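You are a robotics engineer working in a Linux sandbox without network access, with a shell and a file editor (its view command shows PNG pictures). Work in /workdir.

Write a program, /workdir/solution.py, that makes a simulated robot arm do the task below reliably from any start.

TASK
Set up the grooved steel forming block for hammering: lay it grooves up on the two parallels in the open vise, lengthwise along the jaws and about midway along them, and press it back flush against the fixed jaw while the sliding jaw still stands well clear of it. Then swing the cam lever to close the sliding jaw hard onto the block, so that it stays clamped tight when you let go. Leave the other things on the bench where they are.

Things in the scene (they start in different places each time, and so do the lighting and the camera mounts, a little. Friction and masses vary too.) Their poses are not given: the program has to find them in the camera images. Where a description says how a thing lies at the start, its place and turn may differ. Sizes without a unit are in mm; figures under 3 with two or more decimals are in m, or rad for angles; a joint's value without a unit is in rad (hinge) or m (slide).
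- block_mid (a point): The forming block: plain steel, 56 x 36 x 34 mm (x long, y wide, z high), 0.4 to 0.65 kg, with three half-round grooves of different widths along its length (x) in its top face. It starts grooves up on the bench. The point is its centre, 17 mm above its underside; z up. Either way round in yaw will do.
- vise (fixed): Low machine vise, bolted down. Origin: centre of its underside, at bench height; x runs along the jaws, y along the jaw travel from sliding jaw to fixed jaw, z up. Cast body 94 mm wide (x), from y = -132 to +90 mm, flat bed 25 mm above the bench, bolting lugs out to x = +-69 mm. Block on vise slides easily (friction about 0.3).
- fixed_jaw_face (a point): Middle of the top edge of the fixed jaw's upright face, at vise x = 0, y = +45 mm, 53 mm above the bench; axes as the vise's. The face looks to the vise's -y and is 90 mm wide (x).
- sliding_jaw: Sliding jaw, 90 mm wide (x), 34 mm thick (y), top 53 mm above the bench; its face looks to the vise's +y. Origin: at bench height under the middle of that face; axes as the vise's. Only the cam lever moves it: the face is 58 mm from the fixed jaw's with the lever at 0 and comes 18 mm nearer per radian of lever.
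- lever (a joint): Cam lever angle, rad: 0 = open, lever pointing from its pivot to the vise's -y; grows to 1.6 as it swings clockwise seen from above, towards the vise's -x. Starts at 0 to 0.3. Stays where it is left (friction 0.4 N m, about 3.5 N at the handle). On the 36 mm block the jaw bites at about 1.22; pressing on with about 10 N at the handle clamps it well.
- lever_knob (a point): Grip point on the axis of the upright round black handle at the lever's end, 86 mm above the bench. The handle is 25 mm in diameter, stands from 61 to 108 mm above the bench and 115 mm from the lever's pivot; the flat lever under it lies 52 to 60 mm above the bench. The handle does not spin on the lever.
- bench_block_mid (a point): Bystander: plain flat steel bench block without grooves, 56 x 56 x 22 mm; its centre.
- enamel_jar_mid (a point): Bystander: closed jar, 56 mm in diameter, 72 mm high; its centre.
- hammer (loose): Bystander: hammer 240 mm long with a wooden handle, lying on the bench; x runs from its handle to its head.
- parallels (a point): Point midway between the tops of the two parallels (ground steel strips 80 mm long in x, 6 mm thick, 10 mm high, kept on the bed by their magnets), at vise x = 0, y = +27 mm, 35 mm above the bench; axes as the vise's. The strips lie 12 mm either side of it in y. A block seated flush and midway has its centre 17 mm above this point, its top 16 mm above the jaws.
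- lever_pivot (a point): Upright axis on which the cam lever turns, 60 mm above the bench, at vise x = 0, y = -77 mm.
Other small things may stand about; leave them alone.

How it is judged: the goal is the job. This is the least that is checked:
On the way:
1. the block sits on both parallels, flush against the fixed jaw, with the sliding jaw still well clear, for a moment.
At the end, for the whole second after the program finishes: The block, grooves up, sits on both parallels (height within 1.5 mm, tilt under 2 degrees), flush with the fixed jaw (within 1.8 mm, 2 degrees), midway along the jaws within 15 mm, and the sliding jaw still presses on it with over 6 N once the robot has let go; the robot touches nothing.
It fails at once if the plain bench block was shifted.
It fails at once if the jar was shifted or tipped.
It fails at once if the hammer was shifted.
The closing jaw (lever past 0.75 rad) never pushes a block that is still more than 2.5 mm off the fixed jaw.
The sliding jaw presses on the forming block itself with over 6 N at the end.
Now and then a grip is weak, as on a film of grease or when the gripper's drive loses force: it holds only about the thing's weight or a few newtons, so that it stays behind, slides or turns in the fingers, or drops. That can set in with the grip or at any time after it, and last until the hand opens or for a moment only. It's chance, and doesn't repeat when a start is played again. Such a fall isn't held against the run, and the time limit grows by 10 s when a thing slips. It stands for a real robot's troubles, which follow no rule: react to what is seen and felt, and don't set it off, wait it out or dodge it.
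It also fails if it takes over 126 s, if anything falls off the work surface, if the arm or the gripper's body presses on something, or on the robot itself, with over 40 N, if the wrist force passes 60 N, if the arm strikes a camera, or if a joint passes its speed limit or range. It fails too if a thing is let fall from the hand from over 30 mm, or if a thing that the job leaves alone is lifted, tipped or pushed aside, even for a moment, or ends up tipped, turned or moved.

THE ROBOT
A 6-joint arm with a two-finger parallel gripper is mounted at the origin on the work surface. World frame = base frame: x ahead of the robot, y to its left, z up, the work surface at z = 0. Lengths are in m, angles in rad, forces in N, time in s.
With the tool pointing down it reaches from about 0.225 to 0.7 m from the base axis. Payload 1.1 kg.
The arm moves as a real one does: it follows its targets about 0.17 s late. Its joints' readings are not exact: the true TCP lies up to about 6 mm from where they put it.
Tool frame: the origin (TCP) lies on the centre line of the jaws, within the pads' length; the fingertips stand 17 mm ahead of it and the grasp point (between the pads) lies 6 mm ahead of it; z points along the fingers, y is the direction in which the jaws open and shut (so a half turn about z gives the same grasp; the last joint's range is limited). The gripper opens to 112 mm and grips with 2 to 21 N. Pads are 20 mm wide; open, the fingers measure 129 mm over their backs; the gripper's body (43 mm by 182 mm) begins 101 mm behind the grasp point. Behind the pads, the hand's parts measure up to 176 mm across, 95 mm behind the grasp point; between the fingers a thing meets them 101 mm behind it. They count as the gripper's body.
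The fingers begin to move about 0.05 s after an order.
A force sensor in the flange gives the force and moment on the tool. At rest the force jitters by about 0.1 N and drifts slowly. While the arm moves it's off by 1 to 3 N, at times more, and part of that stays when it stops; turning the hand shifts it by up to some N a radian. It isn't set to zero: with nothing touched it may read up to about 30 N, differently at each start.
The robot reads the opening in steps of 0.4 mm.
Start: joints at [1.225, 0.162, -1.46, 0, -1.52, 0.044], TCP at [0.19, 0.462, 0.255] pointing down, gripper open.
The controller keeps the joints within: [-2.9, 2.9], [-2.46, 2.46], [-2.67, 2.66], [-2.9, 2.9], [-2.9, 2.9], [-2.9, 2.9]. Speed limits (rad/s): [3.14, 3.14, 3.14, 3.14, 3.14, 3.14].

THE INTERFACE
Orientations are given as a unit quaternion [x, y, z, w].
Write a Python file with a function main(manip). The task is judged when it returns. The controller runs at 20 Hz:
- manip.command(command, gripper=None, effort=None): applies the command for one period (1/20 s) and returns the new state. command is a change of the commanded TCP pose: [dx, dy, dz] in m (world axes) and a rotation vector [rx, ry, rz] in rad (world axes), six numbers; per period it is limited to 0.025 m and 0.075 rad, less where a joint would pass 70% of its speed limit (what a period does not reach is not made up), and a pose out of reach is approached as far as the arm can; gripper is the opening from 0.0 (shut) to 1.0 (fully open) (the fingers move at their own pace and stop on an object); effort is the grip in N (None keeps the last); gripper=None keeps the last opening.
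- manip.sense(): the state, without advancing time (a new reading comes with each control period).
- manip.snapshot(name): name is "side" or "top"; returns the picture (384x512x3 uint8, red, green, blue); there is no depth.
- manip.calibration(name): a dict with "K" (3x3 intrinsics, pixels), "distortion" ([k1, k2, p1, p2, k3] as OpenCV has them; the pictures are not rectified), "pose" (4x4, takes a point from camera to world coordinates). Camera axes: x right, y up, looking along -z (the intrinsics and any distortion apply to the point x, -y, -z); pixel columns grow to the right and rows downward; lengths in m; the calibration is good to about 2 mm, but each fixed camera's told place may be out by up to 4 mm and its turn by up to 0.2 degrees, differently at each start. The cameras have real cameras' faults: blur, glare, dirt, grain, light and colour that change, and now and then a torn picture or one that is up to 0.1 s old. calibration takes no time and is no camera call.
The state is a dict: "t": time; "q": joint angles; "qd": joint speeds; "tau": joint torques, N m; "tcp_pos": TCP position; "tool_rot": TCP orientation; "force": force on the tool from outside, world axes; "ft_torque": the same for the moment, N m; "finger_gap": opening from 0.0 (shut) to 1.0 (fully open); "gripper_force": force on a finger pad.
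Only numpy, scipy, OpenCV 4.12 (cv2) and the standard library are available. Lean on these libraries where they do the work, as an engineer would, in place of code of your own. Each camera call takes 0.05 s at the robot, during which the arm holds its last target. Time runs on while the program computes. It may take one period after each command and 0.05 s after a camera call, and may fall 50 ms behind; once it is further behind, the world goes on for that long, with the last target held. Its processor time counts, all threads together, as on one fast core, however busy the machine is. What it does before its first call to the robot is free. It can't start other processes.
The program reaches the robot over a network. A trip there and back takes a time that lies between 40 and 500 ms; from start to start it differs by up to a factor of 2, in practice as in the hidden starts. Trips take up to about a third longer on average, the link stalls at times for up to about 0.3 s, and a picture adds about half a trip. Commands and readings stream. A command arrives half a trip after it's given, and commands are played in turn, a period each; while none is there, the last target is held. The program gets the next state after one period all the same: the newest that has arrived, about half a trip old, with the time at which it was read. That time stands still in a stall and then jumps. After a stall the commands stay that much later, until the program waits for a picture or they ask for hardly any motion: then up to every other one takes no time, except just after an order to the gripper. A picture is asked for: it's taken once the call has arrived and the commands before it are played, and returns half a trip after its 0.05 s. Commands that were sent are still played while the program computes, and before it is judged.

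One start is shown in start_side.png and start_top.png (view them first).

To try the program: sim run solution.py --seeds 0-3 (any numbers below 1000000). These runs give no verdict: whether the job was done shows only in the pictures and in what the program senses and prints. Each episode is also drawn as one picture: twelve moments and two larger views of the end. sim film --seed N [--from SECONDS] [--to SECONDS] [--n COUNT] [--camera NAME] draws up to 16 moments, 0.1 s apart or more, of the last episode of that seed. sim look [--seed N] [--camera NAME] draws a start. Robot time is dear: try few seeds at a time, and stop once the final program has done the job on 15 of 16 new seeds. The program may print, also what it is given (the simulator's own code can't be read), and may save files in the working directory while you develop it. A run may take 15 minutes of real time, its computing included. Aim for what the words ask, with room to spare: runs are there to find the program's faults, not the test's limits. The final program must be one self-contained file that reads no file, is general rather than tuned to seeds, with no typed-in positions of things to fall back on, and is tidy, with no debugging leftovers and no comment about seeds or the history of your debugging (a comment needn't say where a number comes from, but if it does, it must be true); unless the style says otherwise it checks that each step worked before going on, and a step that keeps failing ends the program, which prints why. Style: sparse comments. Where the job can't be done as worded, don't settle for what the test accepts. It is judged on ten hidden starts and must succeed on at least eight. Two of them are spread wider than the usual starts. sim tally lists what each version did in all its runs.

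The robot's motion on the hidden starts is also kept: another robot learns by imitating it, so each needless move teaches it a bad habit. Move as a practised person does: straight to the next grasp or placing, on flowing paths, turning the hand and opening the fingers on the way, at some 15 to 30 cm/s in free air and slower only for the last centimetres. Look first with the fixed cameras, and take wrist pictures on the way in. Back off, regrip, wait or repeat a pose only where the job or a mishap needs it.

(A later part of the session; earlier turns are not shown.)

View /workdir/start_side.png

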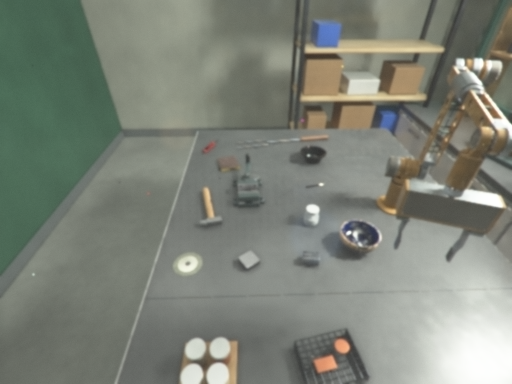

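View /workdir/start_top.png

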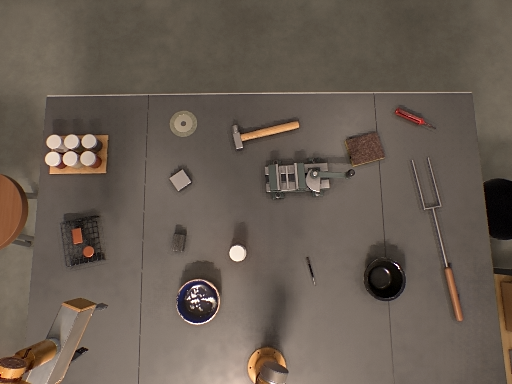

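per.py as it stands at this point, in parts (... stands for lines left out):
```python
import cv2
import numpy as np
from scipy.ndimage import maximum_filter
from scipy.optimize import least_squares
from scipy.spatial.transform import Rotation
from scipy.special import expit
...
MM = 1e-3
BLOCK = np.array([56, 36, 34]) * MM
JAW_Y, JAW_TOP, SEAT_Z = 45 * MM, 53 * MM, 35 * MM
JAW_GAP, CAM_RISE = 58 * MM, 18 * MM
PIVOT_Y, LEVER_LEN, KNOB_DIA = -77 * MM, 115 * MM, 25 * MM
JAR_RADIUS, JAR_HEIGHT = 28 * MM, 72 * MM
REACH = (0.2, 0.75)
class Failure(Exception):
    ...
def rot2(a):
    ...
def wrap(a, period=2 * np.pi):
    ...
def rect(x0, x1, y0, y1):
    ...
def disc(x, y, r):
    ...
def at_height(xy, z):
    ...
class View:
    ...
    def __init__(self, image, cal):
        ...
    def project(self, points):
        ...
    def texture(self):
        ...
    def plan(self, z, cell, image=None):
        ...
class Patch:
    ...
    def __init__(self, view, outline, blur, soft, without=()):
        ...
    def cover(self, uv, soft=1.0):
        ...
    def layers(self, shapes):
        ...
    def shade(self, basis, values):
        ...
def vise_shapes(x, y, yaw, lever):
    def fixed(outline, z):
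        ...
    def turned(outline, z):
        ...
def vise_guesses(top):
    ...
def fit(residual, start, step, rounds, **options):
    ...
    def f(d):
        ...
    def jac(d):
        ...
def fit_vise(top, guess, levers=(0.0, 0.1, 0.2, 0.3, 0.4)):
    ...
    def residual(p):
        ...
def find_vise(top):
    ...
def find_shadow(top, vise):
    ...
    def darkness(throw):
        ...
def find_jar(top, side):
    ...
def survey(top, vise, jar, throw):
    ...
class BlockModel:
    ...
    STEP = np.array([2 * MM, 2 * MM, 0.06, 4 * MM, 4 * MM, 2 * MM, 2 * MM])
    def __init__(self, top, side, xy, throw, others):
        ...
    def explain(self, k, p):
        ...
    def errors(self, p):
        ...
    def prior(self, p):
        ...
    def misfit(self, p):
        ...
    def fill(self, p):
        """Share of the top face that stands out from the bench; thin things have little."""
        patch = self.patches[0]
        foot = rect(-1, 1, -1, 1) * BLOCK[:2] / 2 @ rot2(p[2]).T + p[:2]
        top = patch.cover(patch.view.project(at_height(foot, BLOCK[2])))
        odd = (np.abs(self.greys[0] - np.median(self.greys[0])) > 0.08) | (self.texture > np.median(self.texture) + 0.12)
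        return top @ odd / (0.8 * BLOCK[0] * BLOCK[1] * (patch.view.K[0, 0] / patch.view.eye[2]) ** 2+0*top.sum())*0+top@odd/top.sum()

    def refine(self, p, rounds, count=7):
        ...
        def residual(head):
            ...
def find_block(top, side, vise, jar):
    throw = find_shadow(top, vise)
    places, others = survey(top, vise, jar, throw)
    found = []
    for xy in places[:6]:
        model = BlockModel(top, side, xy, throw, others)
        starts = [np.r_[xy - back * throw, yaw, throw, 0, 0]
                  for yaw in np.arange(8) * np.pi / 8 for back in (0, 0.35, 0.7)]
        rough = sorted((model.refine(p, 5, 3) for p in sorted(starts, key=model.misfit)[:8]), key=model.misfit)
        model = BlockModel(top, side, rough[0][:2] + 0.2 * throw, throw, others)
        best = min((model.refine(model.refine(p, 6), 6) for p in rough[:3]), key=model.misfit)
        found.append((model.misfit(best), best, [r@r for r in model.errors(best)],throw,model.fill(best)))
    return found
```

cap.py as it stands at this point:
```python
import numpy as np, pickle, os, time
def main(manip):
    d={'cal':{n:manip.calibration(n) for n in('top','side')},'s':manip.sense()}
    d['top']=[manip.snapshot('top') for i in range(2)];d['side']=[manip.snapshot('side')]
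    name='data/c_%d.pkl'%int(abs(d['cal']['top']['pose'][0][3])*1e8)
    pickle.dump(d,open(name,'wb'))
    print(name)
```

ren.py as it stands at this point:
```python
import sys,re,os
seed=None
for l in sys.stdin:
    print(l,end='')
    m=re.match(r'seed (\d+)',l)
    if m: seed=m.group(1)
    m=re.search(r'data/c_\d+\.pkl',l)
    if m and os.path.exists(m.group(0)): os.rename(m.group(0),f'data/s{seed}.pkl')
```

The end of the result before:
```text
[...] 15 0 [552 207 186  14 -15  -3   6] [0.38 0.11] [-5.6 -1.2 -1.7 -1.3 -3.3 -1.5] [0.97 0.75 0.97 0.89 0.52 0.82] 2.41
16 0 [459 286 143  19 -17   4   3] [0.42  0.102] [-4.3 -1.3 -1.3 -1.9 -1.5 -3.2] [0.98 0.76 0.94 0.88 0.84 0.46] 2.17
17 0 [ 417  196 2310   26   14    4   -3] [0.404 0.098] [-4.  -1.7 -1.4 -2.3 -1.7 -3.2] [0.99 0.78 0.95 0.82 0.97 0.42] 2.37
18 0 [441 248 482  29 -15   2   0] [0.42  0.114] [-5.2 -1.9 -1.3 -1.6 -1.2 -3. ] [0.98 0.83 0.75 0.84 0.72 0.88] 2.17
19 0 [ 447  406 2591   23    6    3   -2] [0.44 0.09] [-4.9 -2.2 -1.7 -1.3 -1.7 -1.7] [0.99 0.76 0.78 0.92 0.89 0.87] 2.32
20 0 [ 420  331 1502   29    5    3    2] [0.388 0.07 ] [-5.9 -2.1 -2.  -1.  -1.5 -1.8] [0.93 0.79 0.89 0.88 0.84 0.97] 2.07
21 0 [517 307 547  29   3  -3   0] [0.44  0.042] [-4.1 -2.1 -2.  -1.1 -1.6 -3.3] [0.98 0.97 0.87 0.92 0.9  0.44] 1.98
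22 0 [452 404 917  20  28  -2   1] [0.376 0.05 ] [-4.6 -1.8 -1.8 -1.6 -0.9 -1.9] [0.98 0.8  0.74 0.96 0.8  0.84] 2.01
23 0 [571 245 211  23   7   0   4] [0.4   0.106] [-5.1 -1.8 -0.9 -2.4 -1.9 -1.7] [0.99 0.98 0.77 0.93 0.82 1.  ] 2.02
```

```bash
cd /workdir; mkdir -p logs; python3 - <<'E'
s=open('per.py').read()
s=s.replace("return top @ odd / (0.8 * BLOCK[0] * BLOCK[1] * (patch.view.K[0, 0] / patch.view.eye[2]) ** 2+0*top.sum())*0+top@odd/top.sum()","return top @ odd / (top.sum() + 1)")
a=s.index("        best = min((model.refine(model")
s=s[:a]+'''        best = min((model.refine(p, 6) for p in rough[:3]), key=model.misfit)
        if model.misfit(best) < -2.5:
            best = min((model.refine(best + turn * np.eye(7)[2], 8) for turn in (-0.13, 0, 0.13)), key=model.misfit)
        found.append((model.misfit(best) - 3 * np.log(model.fill(best) + 0.01), best))
        if found[-1][0] < -3.8:
            break
    return min(found, key=lambda f: f[0], default=(0, None))
'''
open('per.py','w').write(s)
E
cat > exp1_tail.py <<'E'

import pickle
class Arm:
    def __init__(s,m):
        s.m=m;s.s=m.sense();s.pos=s.s['tcp_pos'].copy();s.rot=Rotation.from_quat(s.s['tool_rot']);s.log=[];s.tag=''
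        M=s.rot.as_matrix();s.yaw=np.arctan2(M[1,0],M[0,0])
    def step(s,pos,yaw,g=None,e=None):
        R=Rotation.from_euler('xz',[np.pi,yaw])
        s.s=s.m.command(np.r_[pos-s.pos,(R*s.rot.inv()).as_rotvec()],g,e);s.pos=np.array(pos);s.rot=R;s.yaw=yaw
        s.log.append(dict(s.s,cmd=s.pos.copy(),yaw=yaw,tag=s.tag))
    def go(s,pos,yaw=None,v=.25,g=None,e=None):
        yaw=s.yaw if yaw is None else yaw
        p0,y0=s.pos.copy(),s.yaw
        n=int(max(np.linalg.norm(pos-p0)/v*1.5,abs(yaw-y0)/1.2*1.5,.4)*20)
        for i in range(1,n+1):
            u=i/n;u=u*u*(3-2*u);s.step(p0+u*(pos-p0),y0+u*(yaw-y0),g,e)
    def hold(s,n,g=None,e=None):
        for i in range(n): s.step(s.pos,s.yaw,g,e)
    def guard(s,d,v,F,lim):
        d=np.array(d,float);f0=s.s['force'].copy();p0=s.pos.copy()
        while (f0-s.s['force'])@d<F and (s.pos-p0)@d<lim: s.step(s.pos+d*v/20,s.yaw)
def main(m):
    cal={n:m.calibration(n) for n in('top','side')}
    d={'cal':cal,'top':[m.snapshot('top') for i in range(2)],'side':[m.snapshot('side')]}
    top,side=[View(np.mean(d[n],0),cal[n]) for n in('top','side')]
    vise,q=find_vise(top);jar=find_jar(top,side);c,b=find_block(top,side,vise,jar)
    print(vise,q,c,b);d.update(vise=vise,block=b)
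    a=Arm(m);yaw=.59+wrap(b[2]-.59,np.pi)
    try:
        a.tag='approach';a.go(np.r_[b[:2],.08],yaw,g=.65);a.hold(15)
        off=a.s['tcp_pos']-a.pos
        a.tag='down';a.go(np.r_[b[:2],.024]-off,v=.08);a.hold(15)
        a.tag='bench';a.guard([0,0,-1],.005,4,.016);a.hold(15)
        a.tag='up';off=a.s['tcp_pos']-a.pos;a.go(np.r_[b[:2],.040]-off,v=.05);a.hold(15)
        a.tag='close';a.hold(30,0,21)
        d['p1']=m.snapshot('side')
        a.tag='lift';a.go(a.pos+[0,0,.09]);a.hold(15)
        R=rot2(vise[2]);ey=np.r_[R[:,1],0]
        a.tag='carry';a.go(np.r_[vise[:2]+R@[0,.018],.13],vise[2]);a.hold(15);off=a.s['tcp_pos']-a.pos
        a.tag='lower';a.go(np.r_[vise[:2]+R@[0,.018],.103]-off,v=.08);a.hold(10);a.guard([0,0,-1],.015,3,.019);a.hold(15)
        a.tag='side';a.guard(ey,.005,4,.02);a.hold(15)
        a.tag='unload';a.go(a.pos-ey*.002);a.hold(10)
        a.tag='seat';a.guard([0,0,-1],.005,6,.02);a.hold(15)
        d['p2']=m.snapshot('side')
        a.tag='soft';a.hold(15,0,4)
        a.tag='push';a.guard(ey,.004,18,.007);a.hold(15)
        a.tag='open';a.hold(20,.6)
        a.tag='rise';a.go(a.pos+[0,0,.07])
        piv=vise[:2]+R@[0,PIVOT_Y];kn=lambda l:piv+rot2(vise[2]-l)@[0,-LEVER_LEN]
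        l=vise[3];a.tag='toknob';a.go(np.r_[kn(l),.145],vise[2]+np.pi/2-l,g=.55);a.hold(10);off=a.s['tcp_pos']-a.pos
        a.go(np.r_[kn(l),.096]-off,v=.1);a.hold(10);f0=a.s['force'].copy()
        a.tag='grip';a.hold(25,0,10)
        a.tag='swing'
        while l<1.5:
            l+=.02 if l<1.05 else .004
            a.step(np.r_[kn(l),.096]-off,vise[2]+np.pi/2-l)
            if l>1.1 and (a.s['force']-f0)[:2]@(rot2(vise[2]-l)@[1,0])>13:break
        a.tag='held';a.hold(20);d['p3']=m.snapshot('side')
        a.tag='rel';a.hold(15,.55);a.go(a.pos+[0,0,.07]);a.hold(10)
        d['p4']=m.snapshot('top')
    finally:
        d['log']=a.log
        name='data/c_%d.pkl'%int(abs(d['cal']['top']['pose'][0][3])*1e8)
        pickle.dump(d,open(name,'wb'));print(name)
E
cat per.py exp1_tail.py > exp1.py; sed -i 's/data\/s{seed}/{sys.argv[1]}{seed}/' ren.py; sim run exp1.py --seeds 0 | python3 ren.py logs/e; ls pics
```

```text
seed 0: ran (50.39 s, 1.17 s of it while the program computed)
  peaks (forces smoothed over 0.04 s; joint_speed as a share of its limit): {'wrist_N': 11.95, 'joint_speed': 0.47}
  printed:
    [ 0.63467722 -0.02773068 -0.28013157 -0.00248466] 0.775907182882251 -4.821682114905401 [ 0.48525917  0.4327246   0.45044754  0.03082071  0.01313349 -0.00251726
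      0.00222107]
    data/c_39326608.pkl
seed 0 drawn, picture: /workdir/pics/film_25_0.png
1 run
film_25_0.png
look_48.png
look_49.png
look_50.png
look_51.png
look_52.png
```

View /workdir/pics/film_25_0.png

```bash
cd /workdir; cat > show.py <<'E'
import pickle,sys,numpy as np
from scipy.spatial.transform import Rotation
np.set_printoptions(suppress=True,linewidth=200)
d=pickle.load(open(sys.argv[1],'rb'));k=int(sys.argv[2]);tags=sys.argv[3:]
v=d['vise'];c,s=np.cos(v[2]),np.sin(v[2]);R=np.array([[c,-s,0],[s,c,0],[0,0,1]]);o=np.r_[v[:2],0]
L=d['log'];f0=L[0]['force'];t0=L[0]['ft_torque']
F=lambda a,n=1:' '.join('%6.*f'%(n,x) for x in a)
for i,l in enumerate(L):
    if (i%k==0 or i+1==len(L) or L[i+1]['tag']!=l['tag']) and (not tags or l['tag'] in tags):
        e=(Rotation.from_quat(l['tool_rot'])*Rotation.from_euler('xz',[np.pi,l['yaw']]).inv()).as_rotvec()
        print('%4d %-8s %5.2f'%(i,l['tag'],l['t']),'p',F((l['tcp_pos']-o)@R*1e3),'|e',F((l['tcp_pos']-l['cmd'])@R*1e3),'|r',' '.join('%4.0f'%x for x in e@R*1e3),'|f',F((l['force']-f0)@R),'|m',' '.join('%5.2f'%x for x in (l['ft_torque']-t0)@R),'|g %.1f %.1f'%(l['finger_gap']*112,l['gripper_force']))
E
python3 show.py logs/e0.pkl 5
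```

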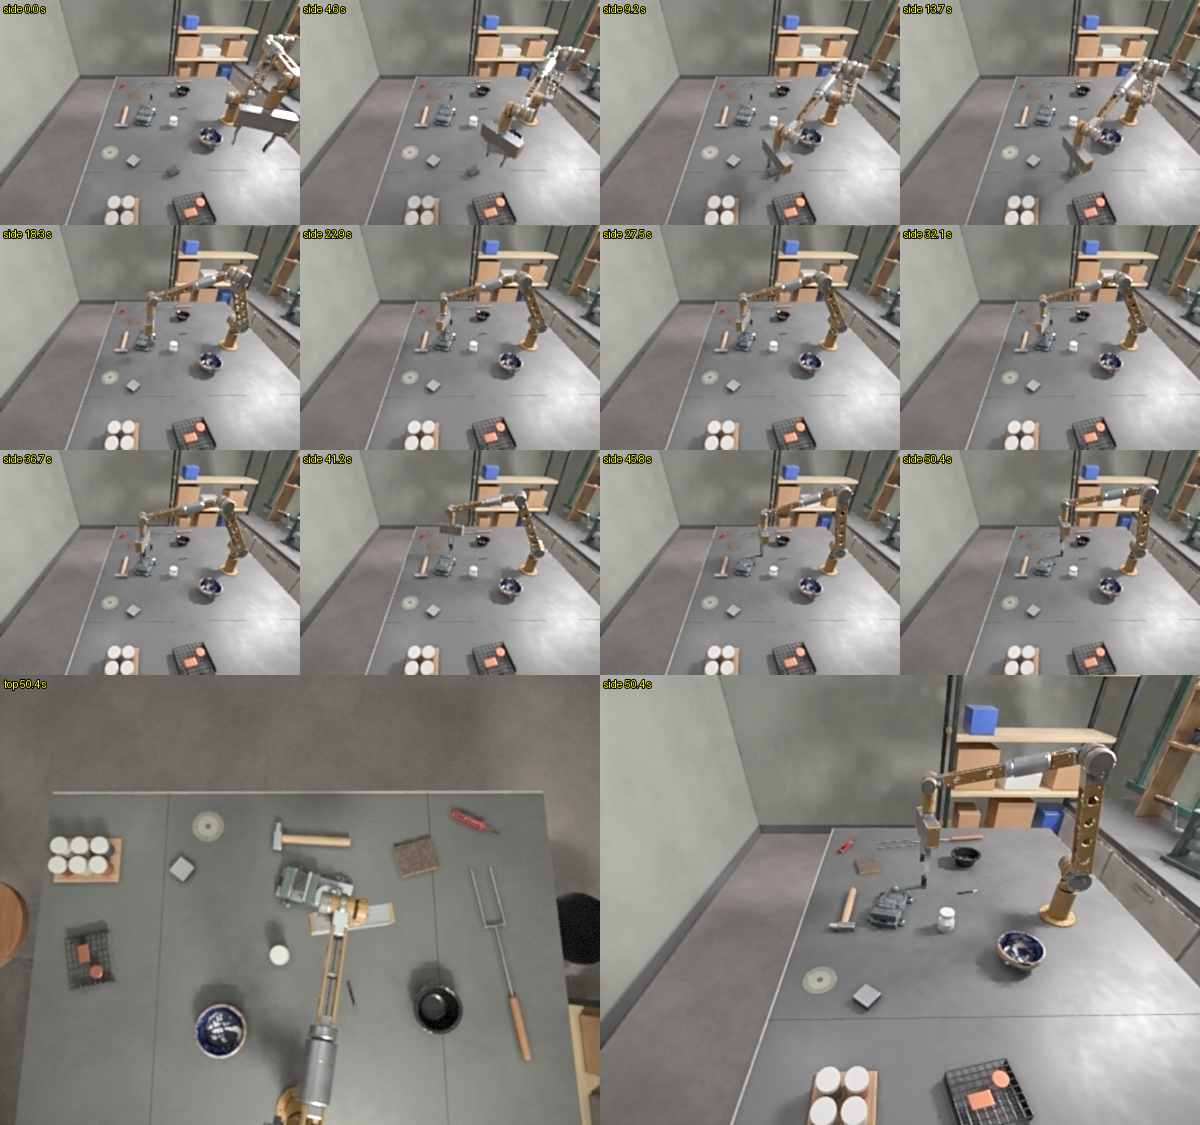

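```text
   0 approach  2.73 p -563.8  346.5  252.5 |e   -0.5   -0.1    0.3 |r   -5    3    1 |f    0.0    0.0    0.0 |m  0.00  0.00  0.00 |g 112.1 0.0
   5 approach  3.01 p -563.8  346.5  252.5 |e  -17.0   -3.2   10.0 |r   -5    3   42 |f    0.3    0.1    0.7 |m -0.02 -0.02 -0.01 |g 112.1 0.0
  10 approach  3.28 p -563.4  346.7  253.1 |e  -51.6   -9.5   31.2 |r   -3    2  129 |f   -0.6    0.2    0.7 |m -0.00  0.02 -0.00 |g 105.4 0.0
  15 approach  3.51 p -555.7  349.4  251.9 |e  -90.9  -15.5   57.8 |r    6   -3  230 |f   -0.4    0.8    0.1 |m  0.00  0.05 -0.01 |g 76.7 0.0
  20 approach  3.75 p -527.8  354.9  235.3 |e -115.8  -19.9   72.3 |r    5   -4  291 |f   -0.1    0.3   -0.4 |m -0.01  0.03 -0.01 |g 72.8 0.0
  25 approach  3.97 p -491.6  360.7  212.3 |e -131.8  -23.9   79.9 |r    1   -4  331 |f    0.7    0.2   -0.3 |m -0.01 -0.00 -0.00 |g 72.8 0.0
  30 approach  4.22 p -440.5  369.1  180.5 |e -125.8  -23.9   74.7 |r   -3   -2  315 |f    3.0   -1.1    1.0 |m -0.03 -0.06 -0.00 |g 72.8 0.0
  35 approach  4.51 p -380.9  380.0  145.3 |e  -98.0  -18.9   58.2 |r   -4   -2  243 |f    3.5   -0.5    0.1 |m -0.06 -0.08 -0.02 |g 72.8 0.0
  40 approach  4.72 p -337.4  387.3  120.2 |e  -66.5  -13.9   40.2 |r   -4   -2  164 |f    3.9   -0.6   -0.2 |m -0.06 -0.11 -0.01 |g 72.8 0.0
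  45 approach  4.97 p -295.5  394.5   96.7 |e  -24.6   -6.6   16.7 |r   -0   -5   59 |f    5.3   -1.9   -0.4 |m -0.11 -0.14 -0.02 |g 72.8 0.0
  50 approach  5.23 p -273.7  400.7   84.9 |e   -2.8   -0.5    4.9 |r    1   -6    8 |f    6.1   -1.5    0.3 |m -0.08 -0.18 -0.03 |g 72.8 0.0
  55 approach  5.53 p -270.4  402.9   83.3 |e    0.5    1.7    3.3 |r    2   -6    1 |f    5.7   -2.0    0.1 |m -0.11 -0.14 -0.02 |g 72.8 0.0
  60 down      5.72 p -270.9  402.0   83.2 |e    0.1    1.0   10.9 |r   -2   -4    1 |f    6.3   -1.6    0.1 |m -0.10 -0.18 -0.02 |g 72.8 0.0
  65 down      6.00 p -270.5  402.7   83.0 |e    0.7    2.2   28.6 |r    0   -5    0 |f    6.0   -1.2    0.6 |m -0.09 -0.15 -0.02 |g 72.8 0.0
  70 down      6.27 p -269.1  404.3   80.3 |e    2.2    4.4   45.4 |r    5   -8    0 |f    5.4   -2.0    0.2 |m -0.10 -0.15 -0.02 |g 72.8 0.0
  75 down      6.51 p -269.8  402.9   66.0 |e    1.6    3.4   43.9 |r    3   -6    0 |f    4.6   -2.1    0.5 |m -0.10 -0.13 -0.03 |g 72.8 0.0
  80 down      6.77 p -270.3  401.8   45.6 |e    1.1    2.3   24.8 |r    1   -6    0 |f    5.4   -2.2   -0.1 |m -0.12 -0.13 -0.02 |g 72.8 0.0
  85 down      7.02 p -270.6  401.2   29.6 |e    0.9    1.7    8.8 |r    1   -5    0 |f    5.5   -1.7   -0.0 |m -0.13 -0.14 -0.03 |g 72.8 0.0
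  90 down      7.28 p -270.6  401.2   24.2 |e    0.9    1.7    3.5 |r    2   -6    0 |f    6.1   -0.9   -0.0 |m -0.08 -0.16 -0.03 |g 72.8 0.0
  92 down      7.38 p -270.5  401.3   24.0 |e    0.9    1.8    3.3 |r    2   -6    0 |f    6.5   -1.2    0.2 |m -0.09 -0.14 -0.03 |g 72.8 0.0
  95 bench     7.51 p -270.5  401.2   23.9 |e    0.9    1.8    3.9 |r    2   -6    0 |f    5.9   -1.1    0.0 |m -0.08 -0.18 -0.02 |g 72.8 0.0
 100 bench     7.78 p -270.6  401.2   23.8 |e    0.9    1.7    5.0 |r    2   -6    0 |f    6.3   -0.8    0.1 |m -0.09 -0.18 -0.05 |g 72.8 0.0
 105 bench     8.02 p -270.6  401.2   23.2 |e    0.9    1.7    5.8 |r    2   -6    0 |f    6.2   -1.4    0.7 |m -0.10 -0.15 -0.04 |g 72.8 0.0
 110 bench     8.22 p -270.6  401.1   22.3 |e    0.8    1.7    6.1 |r    2   -6    0 |f    5.7   -1.4    1.1 |m -0.09 -0.14 -0.04 |g 72.8 0.0
 115 bench     8.53 p -270.6  401.1   20.9 |e    0.9    1.7    5.9 |r    2   -6    0 |f    5.4   -1.6    0.8 |m -0.11 -0.15 -0.04 |g 72.8 0.0
 120 bench     8.78 p -270.6  401.1   19.7 |e    0.8    1.7    5.9 |r    2   -6    0 |f    6.3   -1.3    0.4 |m -0.09 -0.13 -0.03 |g 72.8 0.0
 125 bench     9.03 p -270.6  401.1   18.4 |e    0.8    1.7    5.9 |r    2   -6    0 |f    5.1   -2.2    0.8 |m -0.13 -0.12 -0.02 |g 72.8 0.0
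 130 bench     9.26 p -270.6  401.1   17.2 |e    0.8    1.7    6.0 |r    2   -6    0 |f    5.1   -2.0    1.3 |m -0.11 -0.12 -0.03 |g 72.8 0.0
 135 bench     9.53 p -270.6  401.1   15.9 |e    0.8    1.7    5.9 |r    2   -6    0 |f    6.1   -1.6    0.2 |m -0.11 -0.14 -0.04 |g 72.8 0.0
 140 bench     9.74 p -270.6  401.1   14.8 |e    0.8    1.7    6.1 |r    2   -6    0 |f    5.2   -2.2    0.6 |m -0.12 -0.15 -0.01 |g 72.8 0.0
 145 bench     9.96 p -270.6  401.2   14.2 |e    0.9    1.7    6.7 |r    2   -6    0 |f    5.6   -2.8    2.8 |m -0.27 -0.09 -0.04 |g 72.8 0.6
 150 bench    10.28 p -270.6  401.2   14.1 |e    0.9    1.8    7.4 |r    2   -6   -0 |f    4.4   -4.1    7.3 |m -0.81  0.09 -0.14 |g 72.8 3.0
 155 bench    10.53 p -270.6  401.2   14.1 |e    0.9    1.8    7.3 |r    1   -7   -0 |f    3.5   -5.1    9.1 |m -1.04  0.15 -0.16 |g 72.8 4.0
 160 bench    10.77 p -270.6  401.3   14.0 |e    0.9    1.8    7.3 |r    1   -7   -1 |f    2.9   -5.5   11.0 |m -1.22  0.20 -0.20 |g 72.8 4.7
 163 bench    10.93 p -270.6  401.2   14.0 |e    0.8    1.8    7.3 |r    1   -8   -0 |f    2.8   -5.6   10.4 |m -1.22  0.21 -0.21 |g 72.8 4.7
 165 up       11.03 p -270.6  401.2   14.0 |e    0.8    1.8    6.0 |r    1   -8    0 |f    2.9   -5.7   10.4 |m -1.24  0.21 -0.21 |g 72.8 4.7
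 170 up       11.26 p -270.6  401.2   14.0 |e    1.0    1.8   -4.4 |r    1   -8    0 |f    2.9   -5.9   10.3 |m -1.25  0.22 -0.22 |g 72.8 4.7
 175 up       11.53 p -270.6  401.2   14.0 |e    1.1    1.8  -16.0 |r    1   -8    0 |f    2.9   -5.6   10.2 |m -1.21  0.21 -0.22 |g 72.8 4.6
 180 up       11.76 p -270.7  401.1   14.2 |e    1.0    1.7  -18.5 |r    1   -6    4 |f    5.3   -1.9    2.7 |m -0.13 -0.16 -0.01 |g 72.8 0.7
 185 up       11.97 p -271.7  398.8   22.3 |e    0.1   -0.6  -10.4 |r   -5   -2    2 |f    5.6   -2.4   -0.2 |m -0.11 -0.13 -0.00 |g 72.8 0.0
 190 up       12.25 p -270.9  400.4   34.3 |e    0.9    1.0    1.6 |r   -0   -5    1 |f    5.0   -0.8    0.6 |m -0.09 -0.12 -0.01 |g 72.8 0.0
 193 up       12.43 p -270.8  400.6   35.3 |e    0.9    1.2    2.6 |r    1   -5    0 |f    4.9   -1.0    0.0 |m -0.09 -0.12 -0.03 |g 72.8 0.0
 195 close    12.52 p -270.8  400.7   35.5 |e    1.0    1.3    2.7 |r    1   -5    0 |f    5.6   -1.0    0.0 |m -0.09 -0.12 -0.04 |g 72.8 0.0
 200 close    12.78 p -270.7  400.8   35.7 |e    1.0    1.4    2.9 |r    1   -6   -0 |f    5.5   -0.9    0.6 |m -0.08 -0.14 -0.02 |g 72.8 0.0
 205 close    13.00 p -270.7  400.8   35.7 |e    1.1    1.4    3.0 |r    1   -6   -0 |f    5.8   -1.0    0.3 |m -0.08 -0.16 -0.03 |g 52.7 0.0
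 210 close    13.27 p -270.5  400.7   35.7 |e    1.3    1.3    3.0 |r    1   -6    1 |f    5.8   -2.1    0.5 |m -0.24 -0.28 -0.02 |g 35.8 21.0
 215 close    13.53 p -270.5  400.7   35.7 |e    1.3    1.3    3.0 |r    1   -6    1 |f    6.0   -2.6    0.9 |m -0.27 -0.32 -0.02 |g 35.8 21.0
 220 close    13.77 p -270.5  400.7   35.7 |e    1.2    1.3    3.0 |r    1   -6    1 |f    5.9   -2.6    0.7 |m -0.35 -0.32 -0.03 |g 35.8 21.0
 223 close    13.91 p -270.5  400.7   35.7 |e    1.2    1.3    3.0 |r    1   -6    1 |f    5.8   -2.6    1.0 |m -0.36 -0.32 -0.03 |g 35.8 21.0
 225 lift     14.69 p -270.5  400.8   35.7 |e    1.2    1.3   -6.4 |r    1   -7    1 |f    5.5   -2.7    0.6 |m -0.37 -0.30 -0.04 |g 35.8 21.0
 230 lift     14.95 p -270.5  400.8   35.7 |e    1.2    1.3  -67.6 |r    1   -7    1 |f    5.5   -2.7    0.3 |m -0.36 -0.30 -0.02 |g 35.8 21.0
 235 lift     15.20 p -273.5  400.1   40.5 |e   -1.8    0.7  -82.2 |r   -3   -1    3 |f    5.6   -2.2   -5.6 |m -0.10 -0.16 -0.03 |g 35.8 21.0
 240 lift     15.47 p -274.6  403.5   92.3 |e   -2.9    4.1  -30.4 |r    1   -4    7 |f    5.2   -2.0   -3.5 |m -0.11 -0.12 -0.01 |g 35.8 21.0
 245 lift     15.69 p -272.9  404.1  122.5 |e   -1.2    4.7   -0.2 |r    7   -7    5 |f    6.0   -1.0   -3.2 |m -0.07 -0.15 -0.04 |g 35.8 21.0
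 248 lift     15.87 p -273.3  401.7  124.1 |e   -1.6    2.3    1.3 |r   -0   -4    4 |f    5.0   -0.7   -3.9 |m -0.08 -0.13 -0.04 |g 35.8 21.0
 250 carry    15.97 p -273.1  400.7  124.3 |e   -2.4    2.7    1.5 |r   -3   -3    6 |f    5.5   -0.5   -4.3 |m -0.05 -0.16 -0.02 |g 35.8 21.0
 255 carry    16.17 p -270.7  401.7  125.2 |e  -10.6   18.6    2.2 |r    3   -7   32 |f    5.5   -1.4   -4.1 |m -0.09 -0.16 -0.01 |g 35.8 21.0
 260 carry    16.40 p -270.0  400.7  125.9 |e  -30.3   46.3    2.3 |r    2   -6   85 |f    4.7   -2.0   -4.1 |m -0.11 -0.13 -0.02 |g 35.8 21.0
 265 carry    16.72 p -260.7  388.9  127.5 |e  -48.8   73.6    3.2 |r    5   -8  136 |f    4.9   -0.5   -4.5 |m -0.10 -0.10 -0.01 |g 35.8 21.0
 270 carry    16.92 p -246.8  367.3  126.8 |e  -67.9   98.2    1.6 |r   -0   -5  186 |f    6.2   -1.5   -4.3 |m -0.09 -0.19 -0.04 |g 35.8 21.0
 275 carry    17.20 p -219.7  331.5  127.3 |e  -76.6  112.6    1.2 |r    3   -9  211 |f    6.9   -2.5   -4.1 |m -0.07 -0.18 -0.02 |g 35.8 21.0
 280 carry    17.46 p -188.0  285.2  128.3 |e  -81.0  117.1    1.1 |r   -1   -6  221 |f    6.7   -2.5   -4.4 |m -0.15 -0.17 -0.04 |g 35.8 21.0
 285 carry    17.72 p -151.8  234.4  129.3 |e  -79.2  114.5    1.3 |r   -1   -6  215 |f    5.6   -2.5   -4.1 |m -0.14 -0.18 -0.04 |g 35.8 21.0
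 290 carry    17.98 p -114.5  181.9  129.9 |e  -72.1  104.3    1.1 |r   -1   -7  196 |f    6.5   -4.1   -3.3 |m -0.22 -0.19 -0.04 |g 35.8 21.0
 295 carry    18.22 p  -82.8  131.7  131.8 |e  -64.0   87.3    2.3 |r   -4   -3  166 |f    7.8   -6.7   -4.0 |m -0.26 -0.18 -0.05 |g 35.8 21.0
 300 carry    18.38 p  -61.0  101.8  132.5 |e  -57.0   78.2    2.6 |r   -3   -6  148 |f    8.8   -4.1   -2.6 |m -0.21 -0.22 -0.05 |g 35.8 21.0
 305 carry    18.72 p  -24.6   52.2  133.2 |e  -24.6   34.2    3.2 |r   -3   -6   64 |f    8.2   -6.9   -3.7 |m -0.36 -0.21 -0.03 |g 35.8 21.0
 310 carry    18.98 p   -7.4   31.3  132.8 |e   -7.4   13.3    2.8 |r   -3   -7   23 |f    7.6   -7.2   -4.3 |m -0.31 -0.19 -0.04 |g 35.8 21.0
 315 carry    19.19 p   -0.4   21.6  132.8 |e   -0.4    3.6    2.8 |r   -3   -6    4 |f    7.7   -6.5   -4.0 |m -0.30 -0.20 -0.03 |g 35.8 21.0
 319 carry    19.37 p    0.6   20.3  132.9 |e    0.6    2.3    2.9 |r   -3   -5    2 |f    8.0   -7.1   -4.5 |m -0.29 -0.19 -0.03 |g 35.8 21.0
 320 lower    19.42 p    0.6   20.3  132.9 |e    0.6    2.3    3.6 |r   -3   -5    1 |f    8.5   -6.9   -4.1 |m -0.30 -0.21 -0.04 |g 35.8 21.0
 325 lower    19.69 p    0.8   20.0  133.0 |e    1.1    3.3   20.0 |r   -3   -5    1 |f    9.0   -6.3   -3.6 |m -0.26 -0.22 -0.04 |g 35.8 21.0
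 330 lower    19.98 p    0.8   19.6  132.6 |e    1.4    3.9   32.5 |r   -3   -4    0 |f    8.8   -6.7   -3.3 |m -0.28 -0.19 -0.05 |g 35.8 21.0
 335 lower    20.13 p    2.9   19.7  125.6 |e    3.5    4.1   25.5 |r   -1  -12   -0 |f    9.1   -6.7   -3.2 |m -0.28 -0.21 -0.06 |g 35.8 21.0
 340 lower    20.46 p    0.0   17.2  104.5 |e    0.6    1.5    4.4 |r   -3   -4   -0 |f    9.2   -6.5   -4.4 |m -0.27 -0.22 -0.05 |g 35.8 21.0
 345 lower    20.72 p    0.5   17.3  103.4 |e    1.1    1.6    7.1 |r   -2   -6   -0 |f    9.5   -6.2   -3.7 |m -0.25 -0.22 -0.06 |g 35.8 21.0
 350 lower    20.95 p    0.1   17.2  103.2 |e    0.7    1.5   10.6 |r   -3   -5    0 |f    8.9   -6.3   -3.7 |m -0.27 -0.23 -0.05 |g 35.8 21.0
 355 lower    21.14 p    0.1   17.2  101.3 |e    0.7    1.5   12.5 |r   -3   -5    0 |f    8.7   -6.5   -3.3 |m -0.28 -0.22 -0.05 |g 35.8 21.0
 360 lower    21.45 p    0.2   17.2   97.0 |e    0.8    1.6   11.9 |r   -3   -5    0 |f    8.7   -5.9   -3.9 |m -0.25 -0.19 -0.05 |g 35.8 21.0
 365 lower    21.70 p    0.3   17.2   93.3 |e    0.8    1.6   12.0 |r   -3   -5    0 |f    8.7   -6.9   -4.0 |m -0.28 -0.21 -0.05 |g 35.8 21.0
 370 lower    21.98 p    0.3   17.3   89.2 |e    0.9    1.6    8.6 |r   -2   -5    0 |f    8.2   -6.7   -3.2 |m -0.26 -0.19 -0.05 |g 35.8 21.0
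 375 lower    22.15 p    0.3   17.2   86.6 |e    0.9    1.6    6.0 |r   -3   -5    0 |f    8.6   -6.5   -4.0 |m -0.28 -0.19 -0.06 |g 35.8 21.0
 380 lower    22.48 p    0.3   17.2   83.7 |e    0.9    1.5    3.1 |r   -3   -5    0 |f    9.4   -6.0   -3.5 |m -0.26 -0.22 -0.05 |g 35.8 21.0
 381 lower    22.48 p    0.3   17.2   83.7 |e    0.9    1.5    3.1 |r   -3   -5    0 |f    9.0   -6.5   -3.3 |m -0.25 -0.21 -0.06 |g 35.8 21.0
 385 side     22.71 p    0.4   17.2   83.7 |e    0.9    0.5    3.1 |r   -3   -5    0 |f    9.4   -6.0   -3.6 |m -0.26 -0.23 -0.04 |g 35.8 21.0
 390 side     22.97 p    0.3   17.2   83.6 |e    0.9   -0.7    3.0 |r   -3   -5    0 |f    9.0   -6.6   -3.7 |m -0.27 -0.22 -0.06 |g 35.8 21.0
 395 side     23.23 p    0.2   17.6   83.3 |e    0.7   -1.5    2.7 |r   -3   -5    0 |f    7.9   -5.8   -3.5 |m -0.26 -0.19 -0.04 |g 35.8 21.0
 400 side     23.47 p   -0.3   18.9   82.8 |e    0.3   -1.6    2.2 |r   -3   -4    0 |f    8.7   -6.7   -3.6 |m -0.27 -0.22 -0.05 |g 35.8 21.0
 405 side     23.71 p   -0.9   19.9   82.3 |e   -0.4   -1.7    1.7 |r   -4   -3    0 |f    8.6   -7.7   -3.8 |m -0.30 -0.23 -0.05 |g 35.8 21.0
 410 side     23.93 p   -0.4   21.0   83.0 |e    0.2   -1.9    2.4 |r   -3   -4   -3 |f    8.8   -7.4   -4.2 |m -0.37 -0.18 -0.05 |g 35.8 21.0
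 415 side     24.06 p   -0.2   21.0   83.0 |e    0.4   -3.1    2.4 |r   -4   -4   -3 |f    8.5   -8.0   -4.9 |m -0.55 -0.15 -0.05 |g 35.8 21.0
 420 side     24.46 p    0.5   21.2   83.3 |e    1.1   -4.2    2.7 |r   -8   -5   -3 |f    8.3  -10.7   -3.8 |m -1.02 -0.07 -0.06 |g 35.8 21.0
 425 side     24.72 p    0.5   21.3   83.3 |e    1.1   -4.2    2.7 |r   -7   -4   -3 |f    7.5  -12.6   -3.6 |m -1.54 -0.02 -0.05 |g 35.8 21.0
 430 side     24.96 p    0.5   21.3   83.3 |e    1.1   -4.1    2.7 |r   -8   -4   -3 |f    7.0  -13.4   -3.3 |m -1.73  0.03 -0.05 |g 35.8 21.0
 435 side     25.22 p    0.6   21.3   83.3 |e    1.1   -4.1    2.7 |r   -8   -3   -2 |f    7.4  -14.0   -3.0 |m -1.86  0.05 -0.06 |g 35.8 21.0
 440 unload   25.48 p    0.6   21.3   83.3 |e    1.1   -2.7    2.7 |r   -8   -3   -2 |f    7.4  -13.6   -3.3 |m -1.88  0.07 -0.05 |g 35.8 21.0
 445 unload   25.73 p    0.6   21.3   83.3 |e    1.1   -2.1    2.7 |r   -8   -3   -2 |f    7.2  -14.1   -2.8 |m -1.88  0.06 -0.06 |g 35.8 21.0
 450 unload   25.98 p    0.6   21.3   83.3 |e    1.1   -2.1    2.7 |r   -8   -3   -2 |f    7.0  -14.1   -2.9 |m -1.88  0.05 -0.06 |g 35.8 21.0
 453 unload   26.06 p    0.6   21.3   83.3 |e    1.1   -2.1    2.7 |r   -8   -3   -2 |f    7.3  -14.2   -2.6 |m -1.86  0.07 -0.05 |g 35.8 21.0
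 455 seat     26.15 p    0.6   21.3   83.3 |e    1.1   -2.1    3.2 |r   -8   -3   -2 |f    7.3  -14.2   -3.0 |m -1.88  0.05 -0.05 |g 35.8 21.0
 460 seat     26.47 p    0.6   21.3   83.3 |e    1.1   -2.1    4.5 |r   -8   -3   -2 |f    7.6  -14.0   -3.0 |m -1.89  0.06 -0.05 |g 35.8 21.0
 465 seat     26.70 p    0.6   21.3   83.3 |e    1.1   -2.1    5.7 |r   -8   -3   -2 |f    7.4  -13.9   -3.1 |m -1.87  0.04 -0.06 |g 35.8 21.0
 470 seat     26.92 p    0.6   21.3   83.3 |e    1.2   -2.1    6.9 |r   -8   -3   -2 |f    6.8  -14.6   -2.8 |m -1.94  0.23 -0.06 |g 35.8 21.0
 475 seat     27.20 p    1.2   21.3   83.0 |e    1.8   -2.1    7.9 |r   -8   -5   -2 |f    6.7  -14.9   -2.5 |m -2.07  0.26 -0.05 |g 35.8 21.0
 480 seat     27.47 p    1.6   21.4   82.7 |e    2.1   -2.1    8.9 |r   -8   -6   -2 |f    6.9  -14.7   -2.2 |m -2.10  0.25 -0.04 |g 35.8 21.0
 485 seat     27.68 p    2.0   21.4   82.3 |e    2.6   -2.1    9.7 |r   -8   -7   -2 |f    6.6  -14.7   -2.4 |m -2.14  0.24 -0.06 |g 35.8 21.0
 490 seat     27.95 p    2.7   21.4   81.6 |e    3.2   -2.1   10.2 |r   -8   -9   -2 |f    6.8  -15.8   -1.3 |m -2.20  0.18 -0.07 |g 35.8 21.0
 495 seat     28.19 p    3.1   21.4   80.8 |e    3.7   -2.1   10.7 |r   -7  -10   -2 |f    7.0  -15.5   -1.4 |m -2.19  0.09 -0.07 |g 35.8 21.0
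 500 seat     28.42 p    3.5   21.3   79.9 |e    4.1   -2.1   11.1 |r   -7  -11   -2 |f    7.4  -15.0   -0.7 |m -2.15  0.03 -0.09 |g 35.8 21.0
 505 seat     28.71 p    3.9   21.3   78.8 |e    4.5   -2.1   11.2 |r   -7  -12   -2 |f    8.5  -14.5   -1.4 |m -2.13 -0.05 -0.06 |g 35.8 21.0
 510 seat     28.94 p    4.1   21.3   77.9 |e    4.7   -2.1   11.5 |r   -7  -13   -2 |f    8.4  -14.9   -0.5 |m -2.14 -0.06 -0.08 |g 35.8 21.0
 515 seat     29.17 p    4.3   21.3   77.0 |e    4.9   -2.1   11.9 |r   -7  -13   -2 |f    8.4  -15.9   -1.0 |m -2.15 -0.08 -0.07 |g 35.8 21.0
 520 seat     29.47 p    4.5   21.3   75.7 |e    5.1   -2.1   11.8 |r   -6  -14   -2 |f    8.7  -15.1   -0.9 |m -2.14 -0.12 -0.08 |g 35.8 21.0
 525 seat     29.68 p    4.6   21.3   74.7 |e    5.2   -2.1   12.1 |r   -6  -14   -2 |f    8.7  -15.1   -1.6 |m -2.14 -0.15 -0.09 |g 35.8 21.0
 530 seat     29.94 p    4.7   21.3   73.4 |e    5.3   -2.1   12.1 |r   -6  -14   -2 |f    8.4  -14.9   -1.1 |m -2.11 -0.14 -0.09 |g 35.8 21.0
 535 seat     30.15 p    4.8   21.3   72.4 |e    5.4   -2.1   11.8 |r   -6  -15   -2 |f    8.7  -15.3   -0.3 |m -2.10 -0.18 -0.09 |g 35.8 21.0
 540 seat     30.46 p    4.9   21.3   71.0 |e    5.5   -2.1   10.4 |r   -6  -15   -2 |f    9.3  -15.2   -0.2 |m -2.11 -0.15 -0.09 |g 35.8 21.0
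 545 seat     30.72 p    5.0   21.3   70.9 |e    5.5   -2.1   10.3 |r   -6  -15   -2 |f    8.1  -15.2    1.6 |m -2.15  0.04 -0.09 |g 35.8 21.0
 548 seat     30.87 p    5.0   21.3   70.9 |e    5.6   -2.1   10.3 |r   -6  -15   -2 |f    8.2  -15.5    2.8 |m -2.16  0.14 -0.10 |g 35.8 21.0
 550 soft     31.50 p    5.0   21.3   70.8 |e    5.6   -2.1   10.3 |r   -6  -15   -2 |f    8.2  -15.4    2.5 |m -2.17  0.17 -0.09 |g 35.8 21.0
 555 soft     31.78 p    5.0   21.3   70.8 |e    5.6   -2.1   10.3 |r   -6  -15   -2 |f    8.1  -15.5    2.4 |m -2.17  0.15 -0.10 |g 35.8 21.0
 560 soft     32.05 p    5.2   21.4   70.8 |e    5.8   -2.0   10.2 |r   -6  -16    0 |f    7.2  -15.2    2.1 |m -2.01  0.15 -0.08 |g 36.2 4.1
 563 soft     32.19 p    5.2   21.5   70.8 |e    5.8   -1.9   10.2 |r   -6  -16    1 |f    6.9  -15.1    2.3 |m -2.01  0.16 -0.08 |g 36.6 4.0
 565 push     32.29 p    5.2   21.4   70.8 |e    5.8   -2.4   10.2 |r   -6  -16    1 |f    7.1  -14.9    2.3 |m -1.99  0.18 -0.09 |g 36.2 4.0
 570 push     32.55 p    5.2   21.5   70.8 |e    5.8   -3.3   10.2 |r   -6  -16    1 |f    7.3  -15.1    1.4 |m -2.00  0.17 -0.07 |g 36.6 4.0
 575 push     32.79 p    5.2   21.6   70.8 |e    5.8   -4.3   10.2 |r   -6  -16    1 |f    6.7  -15.6    2.9 |m -1.99  0.16 -0.08 |g 36.6 4.0
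 580 push     33.02 p    5.2   21.5   70.8 |e    5.8   -5.3   10.2 |r   -6  -16   -0 |f    6.2  -15.1    3.4 |m -2.01  0.20 -0.07 |g 36.6 4.0
 585 push     33.33 p    5.2   21.7   70.7 |e    5.8   -6.1   10.1 |r   -6  -16    0 |f    7.1  -14.5    3.8 |m -1.97  0.17 -0.07 |g 37.0 4.0
 590 push     33.57 p    5.2   22.2   70.7 |e    5.8   -6.6   10.1 |r   -6  -16    1 |f    7.4  -14.3    3.8 |m -2.01  0.11 -0.09 |g 38.2 4.0
 595 push     33.73 p    5.2   22.7   70.7 |e    5.7   -7.1   10.1 |r   -6  -16    1 |f    7.1  -14.2    3.9 |m -1.99  0.12 -0.07 |g 38.9 4.0
 600 push     34.08 p    5.2   24.2   70.7 |e    5.8   -6.4   10.1 |r   -5  -16    1 |f    7.2  -14.8    4.1 |m -2.02  0.11 -0.09 |g 42.1 4.0
 605 push     34.33 p    5.2   25.1   70.7 |e    5.8   -5.5   10.1 |r   -5  -16    1 |f    7.6  -14.9    3.7 |m -2.03  0.10 -0.09 |g 44.1 4.0
 610 push     34.58 p    5.2   26.1   70.7 |e    5.8   -4.6   10.1 |r   -5  -16    1 |f    8.0  -15.2    4.3 |m -2.01  0.09 -0.11 |g 45.6 4.0
 614 push     34.68 p    5.2   26.1   70.7 |e    5.8   -4.5   10.1 |r   -5  -16    1 |f    8.0  -15.2    4.8 |m -2.00  0.09 -0.08 |g 46.0 4.0
 615 open     34.73 p    5.2   26.1   70.7 |e    5.8   -4.5   10.1 |r   -5  -16    1 |f    7.8  -15.1    4.7 |m -2.01  0.10 -0.10 |g 46.0 4.0
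 620 open     35.06 p    5.2   26.1   70.7 |e    5.8   -4.5   10.1 |r   -5  -16    1 |f    7.8  -15.0    4.9 |m -2.00  0.10 -0.09 |g 46.0 4.0
 625 open     35.31 p    5.2   30.6   70.5 |e    5.8   -0.0    9.9 |r    1  -19    3 |f    7.7   -8.0    3.3 |m -0.78 -0.19 -0.04 |g 55.1 1.5
 630 open     35.56 p    3.0   36.4   67.3 |e    3.6    5.8    6.7 |r    3  -14    5 |f    9.4   -8.5    1.5 |m -0.54 -0.27 -0.06 |g 67.3 0.5
 634 open     35.78 p    2.0   36.5   66.0 |e    2.6    5.9    5.4 |r    2  -12    4 |f    9.5   -7.9    4.0 |m -0.42 -0.29 -0.05 |g 67.3 1.7
 635 rise     35.83 p    2.0   36.5   66.0 |e    2.6    5.9    2.4 |r    2  -12    4 |f    9.0   -7.6    4.7 |m -0.39 -0.26 -0.05 |g 67.3 2.0
 640 rise     36.08 p    2.0   36.5   65.9 |e    2.5    5.9  -53.8 |r    2  -13    4 |f    9.1   -8.0    7.2 |m -0.32 -0.25 -0.05 |g 67.3 2.7
 642 rise     36.17 p    2.0   36.5   65.9 |e    2.5    5.9  -64.7 |r    2  -13    4 |f    9.2   -7.9    6.9 |m -0.33 -0.23 -0.05 |g 67.3 2.7
 645 toknob   36.32 p    1.8   36.5   66.1 |e    2.4    9.6  -64.8 |r    2  -12  -24 |f   11.6   -7.3    2.2 |m -0.31 -0.60 -0.06 |g 67.3 1.5
 650 toknob   36.53 p   -5.0   37.2   96.7 |e   -4.5   30.9  -35.4 |r   -2   10 -169 |f   11.0   -7.1    0.9 |m -0.31 -0.26 -0.06 |g 67.3 0.0
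 655 toknob   36.76 p   -2.6   38.3  126.2 |e   -2.3   65.4   -8.1 |r    1   -0 -392 |f    8.5   -6.1    0.9 |m -0.23 -0.17 -0.04 |g 61.8 0.0
 660 toknob   37.05 p   -0.6   18.1  134.0 |e   -0.4   86.0   -3.0 |r    1   -3 -559 |f    9.2   -6.4    0.7 |m -0.25 -0.19 -0.05 |g 61.8 0.0
 665 toknob   37.32 p   -0.3  -15.3  136.3 |e   -0.2   95.1   -3.4 |r    1   -3 -629 |f    7.8   -4.1    0.1 |m -0.20 -0.18 -0.02 |g 61.8 0.0
 670 toknob   37.56 p   -0.2  -53.5  138.9 |e   -0.3   95.3   -3.3 |r    2   -1 -633 |f    6.3   -2.0   -0.2 |m -0.11 -0.16 -0.02 |g 61.8 0.0
 675 toknob   37.77 p    0.4  -90.2  141.3 |e    0.2   87.6   -2.8 |r    4   -1 -579 |f    3.7   -0.7    0.1 |m -0.06 -0.10 -0.02 |g 61.8 0.0
 680 toknob   38.07 p    0.7 -138.6  144.1 |e    0.5   53.0   -0.9 |r    5    0 -348 |f    1.0    1.3    0.5 |m  0.00 -0.02 -0.00 |g 61.8 0.0
 685 toknob   38.33 p   -1.2 -171.2  144.5 |e   -1.5   20.8   -0.5 |r    6    5 -130 |f    0.9    0.6    1.4 |m -0.01  0.01 -0.01 |g 61.8 0.0
 690 toknob   38.58 p   -1.1 -187.4  146.8 |e   -1.4    4.6    1.8 |r    7    3  -17 |f   -1.7    0.1    0.6 |m -0.01  0.06  0.01 |g 61.8 0.0
 695 toknob   38.81 p    0.2 -189.6  148.1 |e   -0.3    3.1   12.0 |r    7   -1   -0 |f   -1.3   -0.1    0.2 |m -0.02  0.07  0.00 |g 61.8 0.0
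 700 toknob   39.02 p    0.9 -189.9  148.6 |e   -0.2    4.6   36.6 |r    6   -3    1 |f   -1.2    0.8    0.5 |m  0.03  0.06 -0.00 |g 61.8 0.0
 705 toknob   39.31 p    3.1 -190.5  146.3 |e    1.6    5.3   51.7 |r    5   -8    1 |f   -1.3    0.2    0.8 |m -0.01  0.05  0.02 |g 61.8 0.0
 710 toknob   39.57 p    2.4 -191.8  124.7 |e    0.9    4.1   30.7 |r    5   -4    1 |f   -1.8    0.7    0.1 |m  0.02  0.07 -0.00 |g 61.8 0.0
 715 toknob   39.78 p    2.1 -193.5  105.0 |e    0.6    2.4   11.0 |r    5   -2    0 |f   -1.4   -0.4    0.2 |m  0.01  0.04  0.00 |g 61.8 0.0
 716 toknob   39.83 p    2.1 -193.8  102.0 |e    0.6    2.0    7.9 |r    5   -2    0 |f   -1.1    0.7    0.2 |m  0.01  0.06  0.00 |g 61.8 0.0
 720 grip     40.01 p    2.3 -194.7   97.8 |e    0.8    1.2    3.7 |r    5   -2   -1 |f   -1.2   -0.0    0.0 |m -0.01  0.06  0.01 |g 61.8 0.0
 725 grip     40.31 p    2.5 -194.5   97.2 |e    0.9    1.3    3.2 |r    5   -3   -0 |f   -1.5   -0.1    0.0 |m -0.00  0.09 -0.00 |g 61.4 0.0
 730 grip     40.57 p    0.0 -194.7   96.9 |e   -1.5    1.2    2.8 |r    5    4   -7 |f   -7.3    0.9    3.7 |m  0.00  1.19  0.01 |g 31.5 2.4
 735 grip     40.75 p   -2.5 -194.8   96.7 |e   -4.0    1.1    2.7 |r    5   12   -7 |f  -10.4   -0.1    8.8 |m  0.01  1.96 -0.01 |g 24.8 10.0
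 740 grip     41.07 p   -2.5 -194.8   96.7 |e   -4.0    1.1    2.7 |r    5   12   -7 |f  -10.5    0.4    9.0 |m  0.04  2.00  0.00 |g 24.8 10.0
 741 grip     41.12 p   -2.5 -194.8   96.7 |e   -4.0    1.1    2.7 |r    5   12   -7 |f  -11.0    0.7    9.1 |m  0.04  1.99 -0.00 |g 24.8 10.0
 745 swing    41.29 p   -2.5 -194.8   96.7 |e    5.2    0.7    2.7 |r    5   12   73 |f  -10.8    0.4    9.0 |m  0.04  2.00 -0.00 |g 24.8 10.0
 750 swing    41.52 p   -2.5 -194.8   96.7 |e   16.6   -0.7    2.7 |r    6   12  173 |f  -10.7    0.7    8.8 |m  0.04  1.99 -0.02 |g 24.8 10.0
 755 swing    41.83 p   -2.7 -194.3   96.6 |e   27.6   -2.9    2.6 |r    3  -10  217 |f   -0.1   -0.7    3.0 |m -0.07  0.01  0.19 |g 24.8 10.0
 760 swing    42.06 p  -10.3 -194.0   96.6 |e   30.9   -6.2    2.5 |r    2  -13  238 |f    3.1   -0.4    1.8 |m -0.15 -0.35  0.17 |g 24.8 10.0
 765 swing    42.33 p  -21.5 -192.7   96.6 |e   30.1   -9.7    2.6 |r    1  -13  238 |f    3.0   -1.4    2.3 |m -0.19 -0.37  0.17 |g 24.8 10.0
 770 swing    42.58 p  -32.4 -190.3   96.6 |e   29.2  -13.1    2.6 |r   -3  -13  239 |f    4.0   -0.9    2.1 |m -0.19 -0.40  0.15 |g 24.8 10.0
 775 swing    42.83 p  -42.7 -187.0   96.7 |e   28.1  -16.5    2.7 |r   -5  -13  242 |f    5.5   -1.1    2.3 |m -0.33 -0.41  0.14 |g 24.8 10.0
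 780 swing    43.05 p  -52.1 -183.0   96.7 |e   27.4  -20.2    2.7 |r   -6  -13  251 |f    5.6   -2.2    2.1 |m -0.50 -0.38  0.10 |g 24.8 10.0
 785 swing    43.33 p  -62.9 -176.9   96.7 |e   24.3  -22.6    2.7 |r   -7  -12  240 |f    5.7   -3.4    2.4 |m -0.66 -0.29  0.09 |g 24.8 10.0
 790 swing    43.58 p  -72.2 -170.4   96.8 |e   21.9  -25.3    2.7 |r   -8  -11  239 |f    5.4   -4.7    2.3 |m -0.85 -0.22  0.10 |g 24.8 10.0
 795 swing    43.83 p  -81.1 -162.6   96.8 |e   18.0  -25.7    2.8 |r   -9   -9  218 |f    5.6   -5.7    3.3 |m -1.00 -0.15  0.05 |g 24.8 10.0
 800 swing    44.08 p  -88.8 -154.3   96.8 |e   11.5  -19.4    2.8 |r   -9   -7  140 |f    6.0   -6.7    2.4 |m -1.11 -0.20 -0.01 |g 24.8 10.0
 805 swing    44.33 p  -95.8 -145.1   96.8 |e    5.5  -12.2    2.8 |r  -10   -5   57 |f    5.3   -8.0    2.2 |m -1.16 -0.14 -0.03 |g 24.8 10.0
 810 swing    44.52 p  -98.0 -141.7   96.8 |e    4.4  -10.9    2.8 |r  -10   -5   46 |f    7.0   -7.9    2.9 |m -1.39 -0.14 -0.15 |g 24.8 10.0
 815 swing    44.82 p  -99.6 -139.0   96.8 |e    3.8  -10.3    2.8 |r  -10   -4   39 |f    7.0   -9.2    3.5 |m -1.45 -0.12 -0.15 |g 24.8 10.0
 820 swing    45.05 p -100.6 -137.1   96.8 |e    3.6  -10.5    2.8 |r  -10   -4   40 |f    7.1  -10.0    3.2 |m -1.50 -0.10 -0.17 |g 24.8 10.0
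 825 held     45.33 p -101.9 -134.9   96.8 |e    2.4   -8.3    2.8 |r  -10   -4   18 |f    6.3   -9.1    3.2 |m -1.48 -0.04 -0.17 |g 24.8 10.0
 830 held     45.56 p -102.9 -133.0   96.8 |e    1.4   -6.4    2.8 |r  -10   -4   -1 |f    6.2  -10.3    3.8 |m -1.53 -0.02 -0.17 |g 24.8 10.0
 835 held     45.80 p -103.3 -132.0   96.8 |e    1.0   -5.4    2.8 |r  -10   -4  -10 |f    6.0  -10.1    4.0 |m -1.54 -0.01 -0.19 |g 24.8 10.0
 840 held     46.06 p -103.4 -132.0   96.8 |e    0.9   -5.3    2.8 |r  -10   -4  -11 |f    6.2   -9.4    4.0 |m -1.53  0.02 -0.21 |g 24.8 10.0
 845 rel      46.89 p -103.4 -132.0   96.8 |e    0.9   -5.3    2.8 |r  -10   -4  -11 |f    6.1   -9.6    4.0 |m -1.52 -0.01 -0.20 |g 24.8 10.0
 850 rel      47.08 p -103.4 -130.6   96.5 |e    0.9   -4.0    2.4 |r   -7   -4  -10 |f    6.8   -6.6    2.8 |m -0.79 -0.04 -0.05 |g 27.5 1.3
 855 rel      47.36 p -104.1 -120.2   95.6 |e    0.2    6.4    1.6 |r    3   -4    5 |f    7.5   -3.5    0.8 |m -0.16 -0.19 -0.03 |g 59.8 0.0
 860 rel      47.65 p -103.9 -120.5   96.3 |e    0.3    6.1  -45.6 |r    3   -5    5 |f    7.4   -4.0    0.5 |m -0.18 -0.17 -0.05 |g 61.8 0.0
 865 rel      47.88 p -104.3 -120.5   97.5 |e   -0.0    6.1  -66.6 |r    3   -5    6 |f    8.0   -2.7    0.6 |m -0.16 -0.19 -0.04 |g 61.8 0.0
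 870 rel      48.15 p -105.1 -121.8  139.9 |e   -0.8    4.8  -24.1 |r    2   -2    5 |f    7.5   -3.8    0.0 |m -0.18 -0.18 -0.03 |g 61.8 0.0
 873 rel      48.23 p -104.7 -121.9  152.8 |e   -0.4    4.7  -11.2 |r    2   -3    5 |f    7.1   -4.1    0.8 |m -0.17 -0.18 -0.01 |g 61.8 0.0
```

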